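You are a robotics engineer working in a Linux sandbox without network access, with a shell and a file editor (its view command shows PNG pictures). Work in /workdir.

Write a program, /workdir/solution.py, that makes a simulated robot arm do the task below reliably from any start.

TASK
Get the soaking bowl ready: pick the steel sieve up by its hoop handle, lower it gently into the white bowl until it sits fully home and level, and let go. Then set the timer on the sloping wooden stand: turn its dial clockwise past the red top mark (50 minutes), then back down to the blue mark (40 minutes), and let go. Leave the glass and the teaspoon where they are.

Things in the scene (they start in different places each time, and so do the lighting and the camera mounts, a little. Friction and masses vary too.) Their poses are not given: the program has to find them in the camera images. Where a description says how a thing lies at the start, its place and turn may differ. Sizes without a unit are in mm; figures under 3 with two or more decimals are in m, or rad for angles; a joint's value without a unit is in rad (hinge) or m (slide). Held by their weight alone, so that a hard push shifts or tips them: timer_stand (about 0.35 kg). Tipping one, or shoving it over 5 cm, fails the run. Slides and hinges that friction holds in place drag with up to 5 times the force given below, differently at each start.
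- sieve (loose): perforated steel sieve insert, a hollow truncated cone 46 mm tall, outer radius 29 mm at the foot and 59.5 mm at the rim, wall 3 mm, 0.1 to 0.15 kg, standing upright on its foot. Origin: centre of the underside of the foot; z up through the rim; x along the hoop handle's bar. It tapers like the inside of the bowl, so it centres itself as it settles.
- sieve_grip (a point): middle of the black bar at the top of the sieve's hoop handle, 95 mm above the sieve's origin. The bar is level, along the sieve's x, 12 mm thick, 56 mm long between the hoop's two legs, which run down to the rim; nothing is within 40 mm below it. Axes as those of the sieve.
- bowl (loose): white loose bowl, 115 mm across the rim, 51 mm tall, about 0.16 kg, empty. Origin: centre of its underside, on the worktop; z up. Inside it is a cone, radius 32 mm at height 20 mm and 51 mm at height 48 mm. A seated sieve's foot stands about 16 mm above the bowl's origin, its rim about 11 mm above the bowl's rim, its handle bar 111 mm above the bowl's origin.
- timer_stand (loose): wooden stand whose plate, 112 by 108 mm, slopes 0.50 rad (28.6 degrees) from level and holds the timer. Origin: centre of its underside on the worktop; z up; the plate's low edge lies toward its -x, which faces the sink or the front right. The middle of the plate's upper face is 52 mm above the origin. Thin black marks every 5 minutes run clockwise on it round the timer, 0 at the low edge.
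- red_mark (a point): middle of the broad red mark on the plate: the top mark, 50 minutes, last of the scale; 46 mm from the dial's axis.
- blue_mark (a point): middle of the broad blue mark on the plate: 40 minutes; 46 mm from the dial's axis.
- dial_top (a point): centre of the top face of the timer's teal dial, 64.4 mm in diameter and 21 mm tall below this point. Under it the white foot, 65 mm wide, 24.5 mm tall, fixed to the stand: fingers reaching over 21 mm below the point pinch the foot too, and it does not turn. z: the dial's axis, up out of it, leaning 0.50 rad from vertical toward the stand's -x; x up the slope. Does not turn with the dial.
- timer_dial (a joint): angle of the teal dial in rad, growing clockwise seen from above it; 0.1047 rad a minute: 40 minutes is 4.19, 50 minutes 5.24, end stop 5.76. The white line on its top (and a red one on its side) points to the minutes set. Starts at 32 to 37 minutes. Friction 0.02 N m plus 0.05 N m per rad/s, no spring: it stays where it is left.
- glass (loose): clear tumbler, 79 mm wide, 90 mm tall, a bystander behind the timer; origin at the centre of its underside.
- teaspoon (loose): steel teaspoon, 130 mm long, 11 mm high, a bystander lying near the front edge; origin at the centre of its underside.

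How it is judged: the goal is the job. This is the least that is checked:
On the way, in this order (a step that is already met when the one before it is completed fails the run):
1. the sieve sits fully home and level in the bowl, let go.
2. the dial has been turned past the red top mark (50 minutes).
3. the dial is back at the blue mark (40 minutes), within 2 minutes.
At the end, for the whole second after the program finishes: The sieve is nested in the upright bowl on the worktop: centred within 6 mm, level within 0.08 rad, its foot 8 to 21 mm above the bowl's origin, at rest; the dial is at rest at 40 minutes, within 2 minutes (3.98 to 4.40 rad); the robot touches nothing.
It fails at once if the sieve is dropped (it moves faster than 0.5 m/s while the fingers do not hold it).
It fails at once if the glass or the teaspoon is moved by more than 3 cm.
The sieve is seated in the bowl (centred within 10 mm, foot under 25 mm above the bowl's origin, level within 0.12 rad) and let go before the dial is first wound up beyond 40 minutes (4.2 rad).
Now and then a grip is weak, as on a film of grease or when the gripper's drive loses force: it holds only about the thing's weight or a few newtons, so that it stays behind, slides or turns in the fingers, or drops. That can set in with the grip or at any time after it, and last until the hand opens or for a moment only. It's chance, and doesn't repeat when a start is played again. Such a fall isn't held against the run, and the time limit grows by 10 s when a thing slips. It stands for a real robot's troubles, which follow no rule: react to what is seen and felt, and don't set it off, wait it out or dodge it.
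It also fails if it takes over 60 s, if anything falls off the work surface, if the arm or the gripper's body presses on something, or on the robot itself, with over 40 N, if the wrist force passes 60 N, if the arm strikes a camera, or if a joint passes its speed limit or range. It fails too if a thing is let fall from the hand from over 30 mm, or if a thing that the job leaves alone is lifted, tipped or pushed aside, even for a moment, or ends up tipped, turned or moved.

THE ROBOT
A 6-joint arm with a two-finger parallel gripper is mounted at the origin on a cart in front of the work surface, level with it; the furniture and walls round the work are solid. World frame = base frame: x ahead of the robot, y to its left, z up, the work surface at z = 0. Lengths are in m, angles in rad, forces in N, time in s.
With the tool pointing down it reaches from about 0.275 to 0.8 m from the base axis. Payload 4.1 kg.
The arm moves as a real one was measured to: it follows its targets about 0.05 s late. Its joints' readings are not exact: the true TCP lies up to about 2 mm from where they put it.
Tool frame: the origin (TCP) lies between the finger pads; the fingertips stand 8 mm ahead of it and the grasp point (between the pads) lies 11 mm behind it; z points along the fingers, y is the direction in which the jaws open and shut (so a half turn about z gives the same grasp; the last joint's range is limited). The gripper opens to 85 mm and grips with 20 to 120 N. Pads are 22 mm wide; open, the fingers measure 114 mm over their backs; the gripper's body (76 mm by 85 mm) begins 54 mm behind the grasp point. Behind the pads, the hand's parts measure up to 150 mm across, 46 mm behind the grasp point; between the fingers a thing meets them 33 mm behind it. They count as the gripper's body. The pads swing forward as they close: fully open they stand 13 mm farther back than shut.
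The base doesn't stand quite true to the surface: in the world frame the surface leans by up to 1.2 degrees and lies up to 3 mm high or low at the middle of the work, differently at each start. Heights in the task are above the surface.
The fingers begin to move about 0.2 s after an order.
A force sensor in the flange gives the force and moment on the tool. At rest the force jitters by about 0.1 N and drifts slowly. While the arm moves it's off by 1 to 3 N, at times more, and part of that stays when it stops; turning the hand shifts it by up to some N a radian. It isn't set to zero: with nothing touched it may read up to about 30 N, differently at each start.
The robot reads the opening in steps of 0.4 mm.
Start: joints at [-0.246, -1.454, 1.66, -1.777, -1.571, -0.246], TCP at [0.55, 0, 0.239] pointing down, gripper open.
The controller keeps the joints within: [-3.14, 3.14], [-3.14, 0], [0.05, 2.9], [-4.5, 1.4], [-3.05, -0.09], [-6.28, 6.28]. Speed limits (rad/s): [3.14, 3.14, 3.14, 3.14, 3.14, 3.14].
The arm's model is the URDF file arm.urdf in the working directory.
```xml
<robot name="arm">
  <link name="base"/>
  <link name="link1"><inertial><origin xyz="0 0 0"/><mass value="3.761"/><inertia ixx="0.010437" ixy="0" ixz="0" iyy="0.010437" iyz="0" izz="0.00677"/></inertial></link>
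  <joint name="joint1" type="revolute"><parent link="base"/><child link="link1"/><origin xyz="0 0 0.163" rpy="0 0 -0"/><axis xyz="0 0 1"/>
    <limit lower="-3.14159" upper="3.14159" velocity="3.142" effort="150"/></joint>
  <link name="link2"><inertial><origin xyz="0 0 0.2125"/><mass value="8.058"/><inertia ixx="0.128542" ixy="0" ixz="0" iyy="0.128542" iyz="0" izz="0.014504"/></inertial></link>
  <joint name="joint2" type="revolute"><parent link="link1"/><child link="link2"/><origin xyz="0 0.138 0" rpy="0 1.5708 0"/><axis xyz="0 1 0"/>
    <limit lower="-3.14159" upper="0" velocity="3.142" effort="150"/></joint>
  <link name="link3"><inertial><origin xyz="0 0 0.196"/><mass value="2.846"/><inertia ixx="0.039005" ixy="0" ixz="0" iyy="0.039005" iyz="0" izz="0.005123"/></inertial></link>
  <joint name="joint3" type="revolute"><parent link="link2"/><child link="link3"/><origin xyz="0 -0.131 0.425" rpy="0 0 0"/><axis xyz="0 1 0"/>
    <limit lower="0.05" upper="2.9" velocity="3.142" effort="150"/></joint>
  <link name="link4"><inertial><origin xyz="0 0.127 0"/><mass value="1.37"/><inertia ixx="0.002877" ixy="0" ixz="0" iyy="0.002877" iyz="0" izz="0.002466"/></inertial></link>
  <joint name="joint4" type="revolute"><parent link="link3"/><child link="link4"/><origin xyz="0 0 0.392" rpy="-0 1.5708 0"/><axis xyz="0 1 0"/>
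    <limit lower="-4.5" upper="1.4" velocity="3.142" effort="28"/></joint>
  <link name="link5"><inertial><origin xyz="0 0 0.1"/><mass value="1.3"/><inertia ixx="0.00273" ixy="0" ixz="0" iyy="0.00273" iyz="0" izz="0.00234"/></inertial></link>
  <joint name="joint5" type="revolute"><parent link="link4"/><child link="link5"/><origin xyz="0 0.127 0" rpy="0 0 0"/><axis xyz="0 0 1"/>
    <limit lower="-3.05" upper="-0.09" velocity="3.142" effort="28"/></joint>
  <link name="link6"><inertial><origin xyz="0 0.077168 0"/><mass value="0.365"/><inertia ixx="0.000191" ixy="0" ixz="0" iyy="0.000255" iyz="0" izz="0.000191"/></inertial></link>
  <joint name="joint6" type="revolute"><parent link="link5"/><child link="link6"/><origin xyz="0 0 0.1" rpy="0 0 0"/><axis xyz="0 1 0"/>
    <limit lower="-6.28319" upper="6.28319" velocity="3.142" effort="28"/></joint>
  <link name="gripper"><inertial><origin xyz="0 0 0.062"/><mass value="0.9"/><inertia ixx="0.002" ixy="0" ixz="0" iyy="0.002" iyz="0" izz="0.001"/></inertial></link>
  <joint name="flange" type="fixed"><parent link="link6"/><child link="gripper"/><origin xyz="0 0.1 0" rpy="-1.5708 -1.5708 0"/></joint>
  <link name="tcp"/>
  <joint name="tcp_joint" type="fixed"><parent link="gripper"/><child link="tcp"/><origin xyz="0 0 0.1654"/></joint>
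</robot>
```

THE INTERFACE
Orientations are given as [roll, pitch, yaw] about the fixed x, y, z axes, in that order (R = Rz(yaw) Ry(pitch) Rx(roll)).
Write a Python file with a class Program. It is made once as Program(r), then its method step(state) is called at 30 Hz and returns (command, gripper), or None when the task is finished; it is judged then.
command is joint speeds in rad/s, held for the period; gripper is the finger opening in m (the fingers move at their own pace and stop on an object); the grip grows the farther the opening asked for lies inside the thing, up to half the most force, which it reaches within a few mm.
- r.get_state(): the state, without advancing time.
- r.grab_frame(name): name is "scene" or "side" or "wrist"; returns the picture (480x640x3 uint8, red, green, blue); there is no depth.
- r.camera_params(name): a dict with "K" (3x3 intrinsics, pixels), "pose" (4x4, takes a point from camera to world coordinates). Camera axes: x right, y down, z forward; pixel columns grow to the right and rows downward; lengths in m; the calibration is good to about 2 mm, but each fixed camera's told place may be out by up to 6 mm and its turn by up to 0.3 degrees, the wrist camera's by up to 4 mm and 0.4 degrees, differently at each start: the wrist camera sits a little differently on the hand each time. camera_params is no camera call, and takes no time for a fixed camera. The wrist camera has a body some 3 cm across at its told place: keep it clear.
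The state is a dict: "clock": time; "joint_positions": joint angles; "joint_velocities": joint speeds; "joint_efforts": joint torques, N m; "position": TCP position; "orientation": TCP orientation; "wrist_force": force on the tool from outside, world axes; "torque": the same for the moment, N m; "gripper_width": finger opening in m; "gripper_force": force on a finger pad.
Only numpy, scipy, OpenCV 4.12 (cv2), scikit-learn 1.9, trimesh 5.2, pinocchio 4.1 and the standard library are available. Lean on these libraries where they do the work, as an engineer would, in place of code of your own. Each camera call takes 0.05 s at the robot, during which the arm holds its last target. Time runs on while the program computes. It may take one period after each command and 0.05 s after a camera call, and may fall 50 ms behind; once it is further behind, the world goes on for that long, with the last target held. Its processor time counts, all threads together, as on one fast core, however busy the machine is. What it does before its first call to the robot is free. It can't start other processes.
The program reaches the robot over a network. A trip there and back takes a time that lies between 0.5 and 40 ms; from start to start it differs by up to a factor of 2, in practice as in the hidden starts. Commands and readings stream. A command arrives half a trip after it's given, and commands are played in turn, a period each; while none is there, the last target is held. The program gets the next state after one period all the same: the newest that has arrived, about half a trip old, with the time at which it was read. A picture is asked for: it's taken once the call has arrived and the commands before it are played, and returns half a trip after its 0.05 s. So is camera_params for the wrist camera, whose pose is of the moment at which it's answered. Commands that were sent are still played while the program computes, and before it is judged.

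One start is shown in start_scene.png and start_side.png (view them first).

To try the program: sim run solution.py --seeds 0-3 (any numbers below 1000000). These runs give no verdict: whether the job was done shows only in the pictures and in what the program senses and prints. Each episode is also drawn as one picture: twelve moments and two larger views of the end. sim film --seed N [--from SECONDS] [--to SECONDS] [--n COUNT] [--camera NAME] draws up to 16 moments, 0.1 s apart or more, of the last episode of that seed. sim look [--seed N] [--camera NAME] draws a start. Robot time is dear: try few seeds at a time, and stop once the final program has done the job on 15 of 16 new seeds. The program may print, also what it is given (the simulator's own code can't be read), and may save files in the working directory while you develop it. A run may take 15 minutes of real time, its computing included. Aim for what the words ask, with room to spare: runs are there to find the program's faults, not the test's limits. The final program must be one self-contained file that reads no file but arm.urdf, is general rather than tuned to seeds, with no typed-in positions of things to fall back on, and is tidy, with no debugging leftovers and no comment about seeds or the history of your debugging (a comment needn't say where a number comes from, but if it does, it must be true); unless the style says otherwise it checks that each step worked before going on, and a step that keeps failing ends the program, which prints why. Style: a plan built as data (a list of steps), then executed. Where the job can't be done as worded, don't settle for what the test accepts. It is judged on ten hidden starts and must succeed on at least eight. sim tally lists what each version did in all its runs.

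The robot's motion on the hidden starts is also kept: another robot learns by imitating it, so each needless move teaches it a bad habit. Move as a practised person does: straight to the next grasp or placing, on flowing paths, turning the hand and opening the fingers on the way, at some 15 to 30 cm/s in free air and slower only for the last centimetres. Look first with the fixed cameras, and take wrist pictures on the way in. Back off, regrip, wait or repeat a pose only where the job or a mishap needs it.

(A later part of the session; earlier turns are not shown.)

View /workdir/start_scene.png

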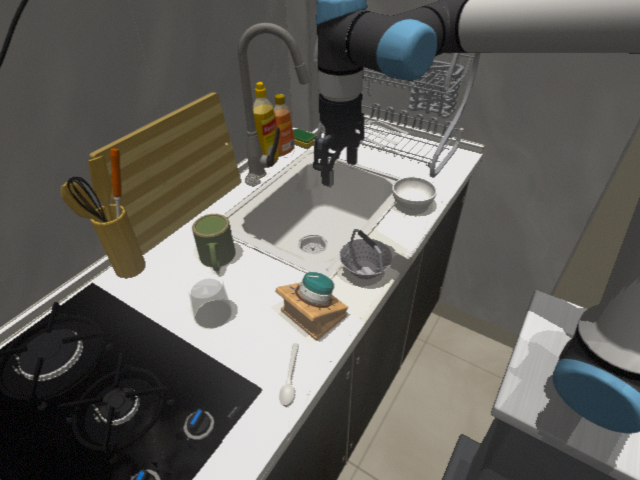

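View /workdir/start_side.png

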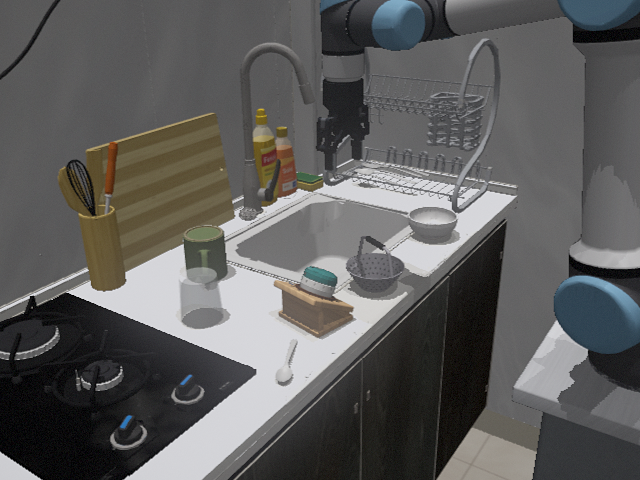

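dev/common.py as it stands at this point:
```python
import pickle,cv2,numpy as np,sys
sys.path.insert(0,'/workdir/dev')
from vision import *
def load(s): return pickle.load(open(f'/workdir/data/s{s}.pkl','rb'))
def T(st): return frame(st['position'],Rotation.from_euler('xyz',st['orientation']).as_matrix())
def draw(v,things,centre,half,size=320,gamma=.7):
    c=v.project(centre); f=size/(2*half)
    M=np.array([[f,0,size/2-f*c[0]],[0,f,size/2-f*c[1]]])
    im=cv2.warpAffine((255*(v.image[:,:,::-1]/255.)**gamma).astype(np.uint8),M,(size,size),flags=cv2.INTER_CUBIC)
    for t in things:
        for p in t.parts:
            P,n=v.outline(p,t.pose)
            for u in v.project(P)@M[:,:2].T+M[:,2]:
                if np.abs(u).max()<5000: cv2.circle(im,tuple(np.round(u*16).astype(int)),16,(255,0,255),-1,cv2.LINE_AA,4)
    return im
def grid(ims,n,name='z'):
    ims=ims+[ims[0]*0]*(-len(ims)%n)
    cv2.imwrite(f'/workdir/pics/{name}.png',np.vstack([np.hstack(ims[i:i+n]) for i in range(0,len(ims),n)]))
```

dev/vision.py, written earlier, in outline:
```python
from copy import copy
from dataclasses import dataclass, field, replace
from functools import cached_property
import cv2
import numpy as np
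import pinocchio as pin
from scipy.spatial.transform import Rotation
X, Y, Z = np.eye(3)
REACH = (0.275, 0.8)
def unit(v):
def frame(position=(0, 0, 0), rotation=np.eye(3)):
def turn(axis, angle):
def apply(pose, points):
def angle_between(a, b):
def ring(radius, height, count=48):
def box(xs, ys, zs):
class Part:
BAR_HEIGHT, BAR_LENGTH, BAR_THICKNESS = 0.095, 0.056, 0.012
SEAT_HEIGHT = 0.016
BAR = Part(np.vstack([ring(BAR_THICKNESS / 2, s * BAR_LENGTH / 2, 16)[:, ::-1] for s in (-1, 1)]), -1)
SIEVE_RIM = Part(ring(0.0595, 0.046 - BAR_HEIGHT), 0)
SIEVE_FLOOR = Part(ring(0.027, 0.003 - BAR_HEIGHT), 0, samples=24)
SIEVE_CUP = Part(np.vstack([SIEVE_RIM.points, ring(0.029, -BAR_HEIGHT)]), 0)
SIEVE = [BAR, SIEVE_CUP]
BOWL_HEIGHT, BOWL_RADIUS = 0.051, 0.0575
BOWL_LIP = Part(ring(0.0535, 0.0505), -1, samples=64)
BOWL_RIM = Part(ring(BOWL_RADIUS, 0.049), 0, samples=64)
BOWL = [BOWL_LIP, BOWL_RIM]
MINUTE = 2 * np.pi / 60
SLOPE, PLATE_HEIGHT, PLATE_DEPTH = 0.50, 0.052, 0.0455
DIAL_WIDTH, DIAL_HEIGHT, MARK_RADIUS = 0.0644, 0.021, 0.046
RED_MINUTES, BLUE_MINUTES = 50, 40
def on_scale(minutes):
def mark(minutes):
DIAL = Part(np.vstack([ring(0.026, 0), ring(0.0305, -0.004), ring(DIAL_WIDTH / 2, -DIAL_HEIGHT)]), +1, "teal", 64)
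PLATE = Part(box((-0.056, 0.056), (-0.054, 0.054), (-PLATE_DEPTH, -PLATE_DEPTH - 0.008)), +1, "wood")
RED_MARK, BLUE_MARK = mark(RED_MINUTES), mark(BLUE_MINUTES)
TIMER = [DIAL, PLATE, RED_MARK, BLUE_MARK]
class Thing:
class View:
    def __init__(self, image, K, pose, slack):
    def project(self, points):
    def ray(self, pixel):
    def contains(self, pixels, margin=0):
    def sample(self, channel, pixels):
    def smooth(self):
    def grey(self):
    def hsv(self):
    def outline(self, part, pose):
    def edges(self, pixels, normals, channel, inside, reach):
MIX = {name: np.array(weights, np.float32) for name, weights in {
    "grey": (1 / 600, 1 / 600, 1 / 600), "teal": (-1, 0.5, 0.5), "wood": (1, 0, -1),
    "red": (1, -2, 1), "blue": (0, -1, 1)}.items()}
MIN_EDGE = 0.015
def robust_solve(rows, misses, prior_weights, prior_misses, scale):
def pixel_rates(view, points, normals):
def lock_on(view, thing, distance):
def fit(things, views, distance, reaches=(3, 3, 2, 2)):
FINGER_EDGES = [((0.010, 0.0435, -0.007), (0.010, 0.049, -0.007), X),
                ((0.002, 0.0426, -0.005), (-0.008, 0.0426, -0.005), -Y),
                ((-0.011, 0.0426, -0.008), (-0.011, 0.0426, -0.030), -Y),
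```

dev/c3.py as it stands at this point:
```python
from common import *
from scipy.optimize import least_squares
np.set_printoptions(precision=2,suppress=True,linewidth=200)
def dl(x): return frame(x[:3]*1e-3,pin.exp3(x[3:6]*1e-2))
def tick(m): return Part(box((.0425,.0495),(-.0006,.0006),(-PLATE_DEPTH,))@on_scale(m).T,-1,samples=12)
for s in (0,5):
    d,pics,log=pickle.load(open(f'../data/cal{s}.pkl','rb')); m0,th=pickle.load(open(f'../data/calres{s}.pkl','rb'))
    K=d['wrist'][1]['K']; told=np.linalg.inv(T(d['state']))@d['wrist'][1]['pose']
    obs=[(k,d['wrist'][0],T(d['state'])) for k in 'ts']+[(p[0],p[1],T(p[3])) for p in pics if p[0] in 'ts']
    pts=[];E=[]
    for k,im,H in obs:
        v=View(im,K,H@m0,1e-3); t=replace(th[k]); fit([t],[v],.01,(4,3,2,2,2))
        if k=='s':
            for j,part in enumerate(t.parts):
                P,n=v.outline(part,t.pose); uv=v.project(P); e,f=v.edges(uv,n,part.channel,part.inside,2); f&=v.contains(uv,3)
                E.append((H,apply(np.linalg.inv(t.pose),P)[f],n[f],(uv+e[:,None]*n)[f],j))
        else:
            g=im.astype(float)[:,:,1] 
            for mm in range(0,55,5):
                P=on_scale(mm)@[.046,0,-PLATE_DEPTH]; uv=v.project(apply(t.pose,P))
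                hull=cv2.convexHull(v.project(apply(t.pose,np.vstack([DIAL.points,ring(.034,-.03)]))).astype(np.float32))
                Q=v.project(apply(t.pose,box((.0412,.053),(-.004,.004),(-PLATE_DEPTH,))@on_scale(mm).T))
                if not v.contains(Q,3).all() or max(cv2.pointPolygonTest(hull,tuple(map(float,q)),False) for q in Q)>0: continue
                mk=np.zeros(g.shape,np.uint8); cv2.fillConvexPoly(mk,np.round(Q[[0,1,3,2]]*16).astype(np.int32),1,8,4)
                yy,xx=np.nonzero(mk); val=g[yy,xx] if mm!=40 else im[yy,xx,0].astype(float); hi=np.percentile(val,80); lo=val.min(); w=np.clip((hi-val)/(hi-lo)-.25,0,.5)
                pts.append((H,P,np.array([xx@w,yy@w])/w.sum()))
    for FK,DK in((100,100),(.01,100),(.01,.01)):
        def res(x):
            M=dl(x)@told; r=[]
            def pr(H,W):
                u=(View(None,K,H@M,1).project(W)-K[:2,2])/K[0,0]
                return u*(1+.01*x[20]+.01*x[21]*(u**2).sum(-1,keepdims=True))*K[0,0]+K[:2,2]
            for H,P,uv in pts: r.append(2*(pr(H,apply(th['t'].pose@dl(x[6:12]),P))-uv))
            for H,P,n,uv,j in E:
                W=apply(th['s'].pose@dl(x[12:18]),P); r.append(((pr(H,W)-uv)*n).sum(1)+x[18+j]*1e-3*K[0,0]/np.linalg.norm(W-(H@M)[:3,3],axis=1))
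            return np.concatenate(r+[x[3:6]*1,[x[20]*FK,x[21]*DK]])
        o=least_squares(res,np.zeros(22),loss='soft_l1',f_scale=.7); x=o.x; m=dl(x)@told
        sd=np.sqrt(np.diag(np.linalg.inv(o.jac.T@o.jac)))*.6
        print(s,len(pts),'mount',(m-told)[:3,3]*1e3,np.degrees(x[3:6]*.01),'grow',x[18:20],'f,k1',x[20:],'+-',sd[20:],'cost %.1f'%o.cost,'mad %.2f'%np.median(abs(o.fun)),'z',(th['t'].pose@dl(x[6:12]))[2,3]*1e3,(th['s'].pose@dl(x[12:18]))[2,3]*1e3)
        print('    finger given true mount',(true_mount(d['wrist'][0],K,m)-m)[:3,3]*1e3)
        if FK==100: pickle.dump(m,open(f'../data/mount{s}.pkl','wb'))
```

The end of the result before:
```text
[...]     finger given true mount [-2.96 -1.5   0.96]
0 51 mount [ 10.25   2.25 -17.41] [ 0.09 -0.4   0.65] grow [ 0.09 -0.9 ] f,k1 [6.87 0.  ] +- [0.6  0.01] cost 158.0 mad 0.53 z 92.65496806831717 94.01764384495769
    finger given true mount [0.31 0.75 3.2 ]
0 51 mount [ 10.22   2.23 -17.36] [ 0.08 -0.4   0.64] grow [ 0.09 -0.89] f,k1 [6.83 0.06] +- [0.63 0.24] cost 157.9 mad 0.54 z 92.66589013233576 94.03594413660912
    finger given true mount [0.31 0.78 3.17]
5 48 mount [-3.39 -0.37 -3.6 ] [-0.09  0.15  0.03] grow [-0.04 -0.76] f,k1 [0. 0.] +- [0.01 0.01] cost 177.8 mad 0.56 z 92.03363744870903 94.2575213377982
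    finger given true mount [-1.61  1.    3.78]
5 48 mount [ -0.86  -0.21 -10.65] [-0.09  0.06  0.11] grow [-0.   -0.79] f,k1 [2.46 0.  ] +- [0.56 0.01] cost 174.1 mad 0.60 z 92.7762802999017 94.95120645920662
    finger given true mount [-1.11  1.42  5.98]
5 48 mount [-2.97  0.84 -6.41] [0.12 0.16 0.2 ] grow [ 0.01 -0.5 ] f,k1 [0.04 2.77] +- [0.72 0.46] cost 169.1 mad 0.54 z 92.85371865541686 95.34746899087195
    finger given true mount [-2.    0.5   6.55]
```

```bash
cd /workdir/dev; python - <<'E'
s=open('c3.py').read()
s=s.replace("pts.append((H,P,np.array([xx@w,yy@w])/w.sum()))","pts.append((H,P,np.array([xx@w,yy@w])/w.sum(),mm))")
s=s.replace("for H,P,uv in pts: r.append(2*(pr(H,apply(th['t'].pose@dl(x[6:12]),P))-uv))","for H,P,uv,mm in pts: r.append(2*(pr(H,apply(th['t'].pose@dl(x[6:12]),P*np.array([1,1,0])*(1+x[22+(mm in(40,50))]/46)+P*Z))-uv))")
s=s.replace("np.zeros(22)","np.zeros(24)").replace("'f,k1',x[20:],'+-',sd[20:]","'f,k1',x[20:],'+-',sd[:3],sd[20:]")
s=s.replace("        if FK==100:","""        if FK==100:
            for H in {id(p[0]):p[0] for p in pts}.values(): print('      ',[(p[3],*(o.fun[2*i:2*i+2]/2).round(1).tolist()) for i,p in enumerate(pts) if p[0] is H])
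        if FK==100:""")
open('c3.py','w').write(s)
E
python c3.py
```

```text
0 51 mount [0.69 1.29 1.48] [-0.12 -0.    0.61] grow [-0.18 -1.89] f,k1 [ 0.    0.   -2.08 -0.04] +- [0.14 0.08 0.21] [0.01 0.01 0.05 0.08] cost 66.1 mad 0.29 z 96.59158887356794 96.15146754247014
    finger given true mount [-0.67 -0.06  1.82]
       [(0, -0.0, -0.0), (5, -0.1, -0.0), (10, 0.1, 0.4), (15, -0.1, -0.2), (20, 0.0, -0.1), (25, 0.2, -0.1), (30, 0.2, 0.0), (35, 0.0, 0.1), (40, 0.1, 0.3), (45, -0.1, -0.1), (50, -0.0, 0.0)]
       [(15, 0.0, -0.1), (20, 0.0, -0.0), (25, 0.2, 0.1), (30, 0.1, 0.1), (35, 0.2, -0.0), (40, 0.1, 0.0), (45, 0.2, -0.0)]
       [(20, -0.1, -0.1), (25, -0.0, -0.1), (30, -0.0, -0.2), (35, 0.1, 0.0), (40, -0.0, 0.2), (45, 0.0, -0.0), (50, 0.2, -0.1)]
       [(0, -0.0, -0.0), (30, -0.1, -0.1), (35, 0.0, -0.1), (40, -0.1, -0.1), (45, -0.0, -0.1), (50, 0.0, -0.4)]
       [(0, -0.1, 0.0), (5, 0.0, 0.1), (10, 0.8, 0.3), (40, -0.1, -0.1), (45, -0.2, -0.1), (50, -0.2, -0.1)]
       [(25, -0.1, 0.1), (30, -0.1, 0.0), (35, -0.0, 0.1), (40, 0.0, 0.2), (45, -0.0, 0.1), (50, 0.2, 0.1)]
       [(15, 1.9, -2.8), (20, -0.3, 0.2), (25, -0.2, 0.1), (30, -0.1, 0.3), (35, -0.2, 0.6), (40, -0.3, 0.5), (45, -0.5, 0.2), (50, -0.1, -0.0)]
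0 51 mount [ 2.15  1.14 -2.48] [-0.16 -0.03  0.61] grow [-0.14 -1.81] f,k1 [ 1.37 -0.   -1.93  0.11] +- [0.5  0.09 1.39] [0.47 0.01 0.07 0.1 ] cost 64.5 mad 0.29 z 96.63719782310253 96.31917568315929
    finger given true mount [-1.99 -0.    6.44]
0 51 mount [ 2.16  1.16 -2.5 ] [-0.15 -0.03  0.61] grow [-0.15 -1.82] f,k1 [ 1.41 -0.07 -1.94  0.1 ] +- [0.5  0.09 1.39] [0.48 0.16 0.07 0.1 ] cost 64.4 mad 0.30 z 96.66015548460159 96.31865438435517
    finger given true mount [-1.99 -0.    6.49]
5 48 mount [-4.47  0.91 -2.17] [0.08 0.09 0.21] grow [-0.13 -1.31] f,k1 [-0.   -0.   -1.98  0.03] +- [0.14 0.11 0.33] [0.01 0.01 0.06 0.1 ] cost 88.5 mad 0.38 z 94.94978300019345 95.31946825830757
    finger given true mount [-0.49  0.38  2.48]
       [(0, 1.5, -0.0), (5, -0.0, -0.0), (10, 0.1, 0.0), (25, -0.4, 0.1), (40, -0.0, -0.0), (45, -0.2, -0.0), (50, -0.0, -0.3)]
       [(15, 0.2, -0.3), (20, 0.3, -0.2), (25, 0.4, 0.1), (30, 0.2, 0.2), (35, 0.1, -0.2), (40, 0.2, -0.1), (45, 0.3, -0.2)]
       [(20, -0.0, -0.1), (25, 0.4, -0.1), (30, 0.4, 0.1), (35, 0.1, 0.2), (40, -0.2, 0.5), (45, -0.5, -0.0), (50, -0.0, -0.0)]
       [(0, 1.9, -0.1), (30, -0.1, -0.0), (35, -0.2, -0.1), (40, -0.4, -0.1), (45, -0.4, -1.2), (50, 0.1, -0.3)]
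       [(0, 1.6, -1.1), (5, 0.1, 0.3), (10, 0.5, 0.3), (35, 0.1, 0.2), (40, 0.1, 0.3), (45, 1.6, 3.3), (50, 0.2, 0.7)]
       [(25, 0.2, -0.1), (30, 0.3, -0.1), (35, 0.0, -0.4), (40, 0.1, -0.2), (45, -0.0, -0.1), (50, 0.5, -0.3)]
       [(15, -0.1, -0.0), (20, -0.1, 0.3), (25, -0.0, 0.3), (30, 0.2, 0.5), (35, 0.3, 1.2), (40, -0.0, 0.7), (45, -0.5, 0.7), (50, -0.2, 0.4)]
5 48 mount [-5.48  0.84  0.51] [0.07 0.12 0.18] grow [-0.15 -1.31] f,k1 [-0.92 -0.   -2.06 -0.06] +- [0.53 0.11 1.52] [0.5  0.01 0.08 0.11] cost 88.0 mad 0.35 z 94.91113029790513 95.16234379583922
    finger given true mount [ 0.49  0.4  -0.29]
5 48 mount [-5.39  0.64  0.3 ] [0.03 0.11 0.16] grow [-0.16 -1.37] f,k1 [-0.74 -0.39 -2.08 -0.07] +- [0.53 0.12 1.53] [0.52 0.26 0.08 0.11] cost 87.5 mad 0.35 z 95.01774192435815 95.23357359707947
    finger given true mount [ 0.48  0.5  -0.14]
```

```bash
cd /workdir/dev; cat > c4.py <<'E'
from common import *
import vision
np.set_printoptions(precision=2,suppress=True,linewidth=200)
vision.FINGER_EDGES[:]=[((0.010, 0.0442, -0.007), (0.010, 0.0495, -0.007), X),
                ((0.002, 0.0433, -0.005), (-0.008, 0.0433, -0.005), -Y),
                ((-0.011, 0.0433, -0.008), (-0.011, 0.0433, -0.030), -Y),
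                ((0.011, 0.0442, -0.012), (0.011, 0.0442, -0.036), Y)]
ims=[];pol=[]
for s in (0,5):
    d,pics,log=pickle.load(open(f'../data/cal{s}.pkl','rb')); _,th=pickle.load(open(f'../data/calres{s}.pkl','rb')); m=pickle.load(open(f'../data/mount{s}.pkl','rb'))
    K=d['wrist'][1]['K'];print((true_mount(d['wrist'][0],K,m)-m)[:3,3]*1e3)
    for im,H in [(d['wrist'][0],T(d['state']))]+[(p[1],T(p[3])) for p in pics if p[0]=='b']:
        v=View(im,K,H@m,1e-3); c=th['b'].pose[:3,3].copy(); c[2]={0:.001,5:-.003}[s]
        ims.append(draw(v,[],c+.05*Z,125,640,1.3))
grid(ims,3)
E
python c4.py
```

View /workdir/pics/z.png

```text
[ 0.55 -0.43 -0.33]
[0.75 0.12 0.18]
```

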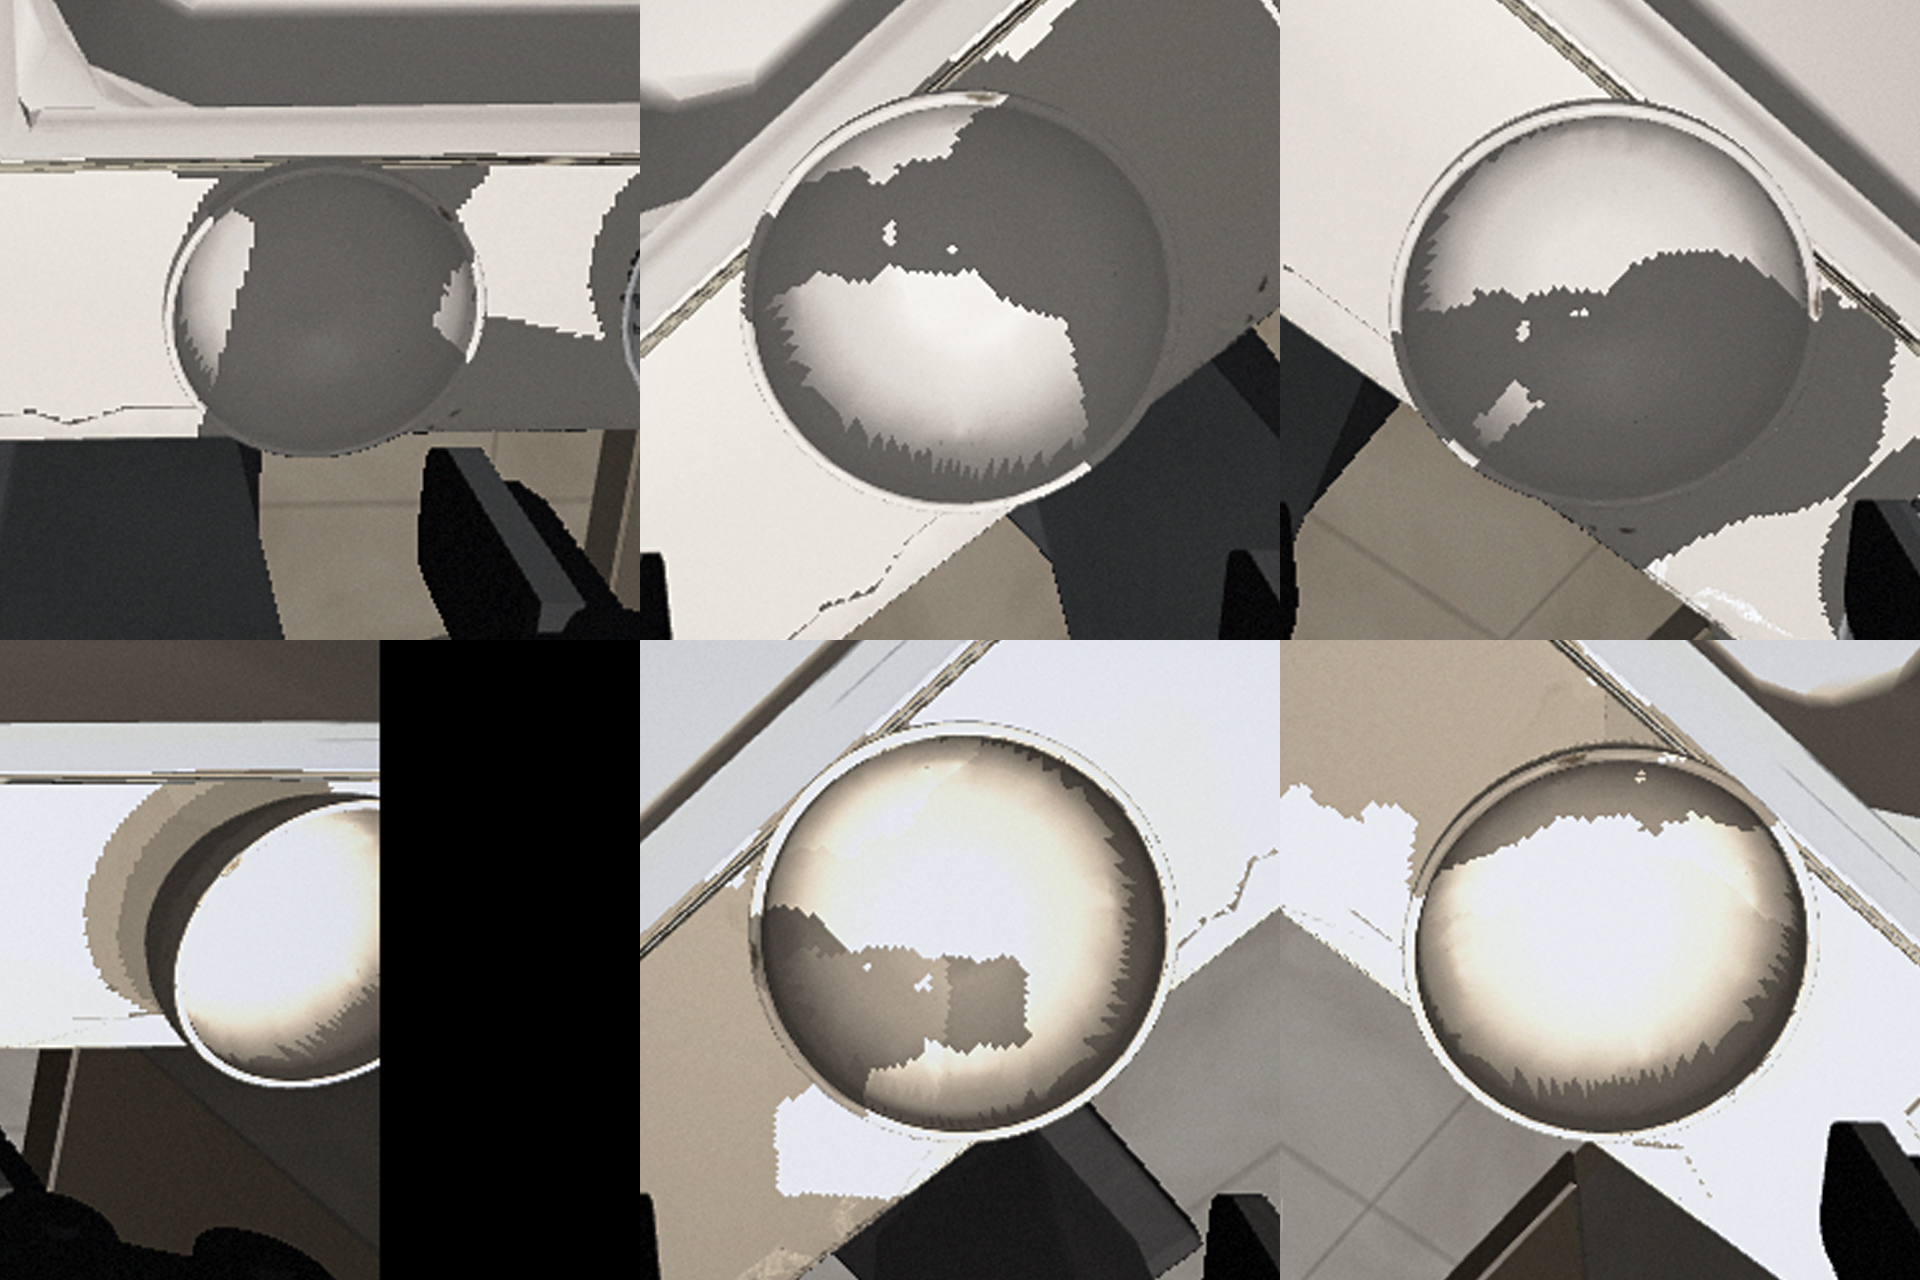

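```bash
cd /workdir/dev; cat > c5.py <<'E'
from common import *
from scipy.optimize import minimize, differential_evolution
np.set_printoptions(precision=2,suppress=True,linewidth=200)
def sc(v,P,c,pol,ch='grey'):
    uv=v.project(P); t=unit(np.roll(uv,-1,0)-np.roll(uv,1,0)); n=t[:,::-1]*[1,-1]; n*=np.sign(((uv-uv.mean(0))*n).sum())
    d=v.sample(ch,(uv-.7*n)[None])[0]-v.sample(ch,(uv+.7*n)[None])[0]; d=d*pol if pol else abs(d)
    return np.mean(d/(abs(d)+.05)*v.contains(uv))
ims=[]
for s in (0,5):
    d,pics,log=pickle.load(open(f'../data/cal{s}.pkl','rb')); _,th=pickle.load(open(f'../data/calres{s}.pkl','rb')); m=pickle.load(open(f'../data/mount{s}.pkl','rb'))
    K=d['wrist'][1]['K']
    Vs=lambda k:[View(im,K,H@m,1e-3) for im,H in [(d['wrist'][0],T(d['state']))]+[(p[1],T(p[3])) for p in pics if p[0]==k]]
    V=Vs('b'); c=th['b'].pose[:3,3]*1e3
    f=lambda x:-sum(sc(v,ring(x[3]*1e-3,.051,128)+x[:3]*1e-3,0,-1)+sc(v,ring((x[3]+x[4])*1e-3,.051,128)+x[:3]*1e-3,0,1) for v in V)
    o=differential_evolution(f,[(c[0]-6,c[0]+6),(c[1]-8,c[1]+8),(-10,10),(52,58),(1.5,4.5)],seed=0,tol=1e-3); print('bowl',o.x,o.fun)
    for v in V: 
        ims.append(draw(v,[Thing([Part(ring(r*1e-3,.051),0) for r in(o.x[3],o.x[3]+o.x[4])],frame(o.x[:3]*1e-3),0)],o.x[:3]*1e-3+.05*Z,125,480,1.3))
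    V=Vs('s'); t=Thing([BAR],th['s'].pose,STANDING); fit([t],V[1:],.005); print('bar',t.pose[:3,3]*1e3,t.pose[:3,2])
    for v in V[1:]:
        rs=np.arange(22,64,.5); pr=np.array([sc(v,apply(t.pose,ring(r*1e-3,(.046 if r>40 else .003)-.095,128)),0,0) for r in rs]); ps=np.array([sc(v,apply(t.pose,ring(r*1e-3,(.046 if r>40 else .003)-.095,128)),0,1) for r in rs])
        print([(float(r),round(float(a),2),round(float(b),2)) for r,a,b in zip(rs,pr,ps) if 54<r<62 or 24<r<30])
    ims.append(draw(v,[t],apply(t.pose,-.04*Z),100,480,1))
    # dial profile: carve with the teal silhouettes
    V=Vs('t'); t=Thing([PLATE,mark(40),mark(50)],th['t'].pose,(.01,.01,.01,.02,.02,.1))
    t.parts=[Part(box((.0405,.0515),(-.0025,.0025),(-PLATE_DEPTH,))@on_scale(k).T,-1,samples=20) for k in(40,50)]+[Part(box((.0405,.0475),(-.0008,.0008),(-PLATE_DEPTH,))@on_scale(k).T,-1,samples=20) for k in range(0,50,5) if k!=40]
    fit([t],V,.003); print('timer',t.pose[:3,3]*1e3,t.pose[:3,2],np.array(t.support))
    def g(x):
        pts=np.vstack([ring(x[0]*1e-3,0),ring(x[1]*1e-3,-x[2]*1e-3),ring(x[3]*1e-3,-x[4]*1e-3)]);p=Part(pts,1,'teal',128)
        return -sum(sc(v,v.outline(p,t.pose)[0],0,1,'teal') for v in V)
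    o=differential_evolution(g,[(24,27),(28,33),(0,10),(30,34),(15,24)],seed=0,tol=1e-3,maxiter=40); print('dial',o.x,o.fun)
    for v in V[4:6]: ims.append(draw(v,[t],apply(t.pose,-.03*Z),100,480,1))
grid(ims,4)
E
python c5.py
```

View /workdir/pics/z.png

```text
bowl [495.8  -68.78   0.77  54.24   2.41] -2.7231898307800293
bar [ 500.15 -237.36   95.97] [ 0.01 -0.    1.  ]
[(24.5, 0.24, 0.16), (25.0, 0.24, 0.17), (25.5, 0.27, 0.22), (26.0, 0.36, 0.31), (26.5, 0.42, 0.39), (27.0, 0.44, 0.39), (27.5, 0.39, 0.34), (28.0, 0.32, 0.27), (28.5, 0.27, 0.21), (29.0, 0.24, 0.17), (29.5, 0.23, 0.15), (54.5, 0.13, 0.0), (55.0, 0.21, -0.15), (55.5, 0.37, -0.34), (56.0, 0.48, -0.47), (56.5, 0.52, -0.5), (57.0, 0.45, -0.44), (57.5, 0.46, -0.35), (58.0, 0.53, -0.4), (58.5, 0.59, -0.42), (59.0, 0.54, -0.38), (59.5, 0.45, -0.31), (60.0, 0.29, -0.17), (60.5, 0.18, -0.02), (61.0, 0.12, 0.04), (61.5, 0.12, 0.05)]
[(24.5, 0.27, -0.02), (25.0, 0.29, -0.01), (25.5, 0.34, 0.06), (26.0, 0.4, 0.18), (26.5, 0.45, 0.27), (27.0, 0.47, 0.33), (27.5, 0.48, 0.34), (28.0, 0.44, 0.29), (28.5, 0.37, 0.22), (29.0, 0.31, 0.16), (29.5, 0.26, 0.12), (54.5, 0.14, -0.02), (55.0, 0.24, -0.19), (55.5, 0.37, -0.35), (56.0, 0.46, -0.45), (56.5, 0.47, -0.46), (57.0, 0.44, -0.42), (57.5, 0.5, -0.42), (58.0, 0.57, -0.47), (58.5, 0.57, -0.49), (59.0, 0.52, -0.46), (59.5, 0.43, -0.33), (60.0, 0.31, -0.2), (60.5, 0.19, -0.09), (61.0, 0.14, -0.03), (61.5, 0.13, -0.0)]
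timer [627.24 130.28  96.53] [-0.08 -0.48  0.87] [1.   0.94 0.65 0.47 0.47 0.63 0.67 0.85 0.88 1.   1.  ]
dial [25.14 31.52  9.92 31.57 19.83] -5.2066144943237305
bowl [ 486.83 -279.74   -5.86   53.95    2.54] -3.2509405612945557
bar [498.8  -27.01  94.53] [-0.   -0.01  1.  ]
[(24.5, 0.19, -0.01), (25.0, 0.18, -0.02), (25.5, 0.26, 0.09), (26.0, 0.46, 0.34), (26.5, 0.59, 0.53), (27.0, 0.65, 0.6), (27.5, 0.65, 0.6), (28.0, 0.58, 0.53), (28.5, 0.44, 0.36), (29.0, 0.27, 0.16), (29.5, 0.23, 0.08), (54.5, 0.13, -0.0), (55.0, 0.2, -0.11), (55.5, 0.4, -0.38), (56.0, 0.63, -0.63), (56.5, 0.71, -0.71), (57.0, 0.69, -0.68), (57.5, 0.62, -0.53), (58.0, 0.61, -0.42), (58.5, 0.66, -0.36), (59.0, 0.67, -0.35), (59.5, 0.55, -0.29), (60.0, 0.31, -0.14), (60.5, 0.16, -0.0), (61.0, 0.14, 0.01), (61.5, 0.12, 0.0)]
[(24.5, 0.11, -0.02), (25.0, 0.12, 0.01), (25.5, 0.31, 0.23), (26.0, 0.58, 0.52), (26.5, 0.73, 0.71), (27.0, 0.8, 0.78), (27.5, 0.78, 0.76), (28.0, 0.71, 0.67), (28.5, 0.56, 0.5), (29.0, 0.39, 0.32), (29.5, 0.31, 0.2), (54.5, 0.16, 0.0), (55.0, 0.21, -0.12), (55.5, 0.4, -0.38), (56.0, 0.61, -0.58), (56.5, 0.68, -0.66), (57.0, 0.67, -0.64), (57.5, 0.58, -0.54), (58.0, 0.62, -0.42), (58.5, 0.7, -0.51), (59.0, 0.72, -0.54), (59.5, 0.6, -0.42), (60.0, 0.33, -0.17), (60.5, 0.2, -0.0), (61.0, 0.16, 0.02), (61.5, 0.14, 0.02)]
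timer [567.65 191.72  94.81] [-0.   -0.49  0.87] [0.98 0.97 0.68 0.46 0.45 0.53 0.64 0.89 0.94 1.   1.  ]
dial [24.18 31.18  8.76 31.58 18.8 ] -5.1192169189453125
```

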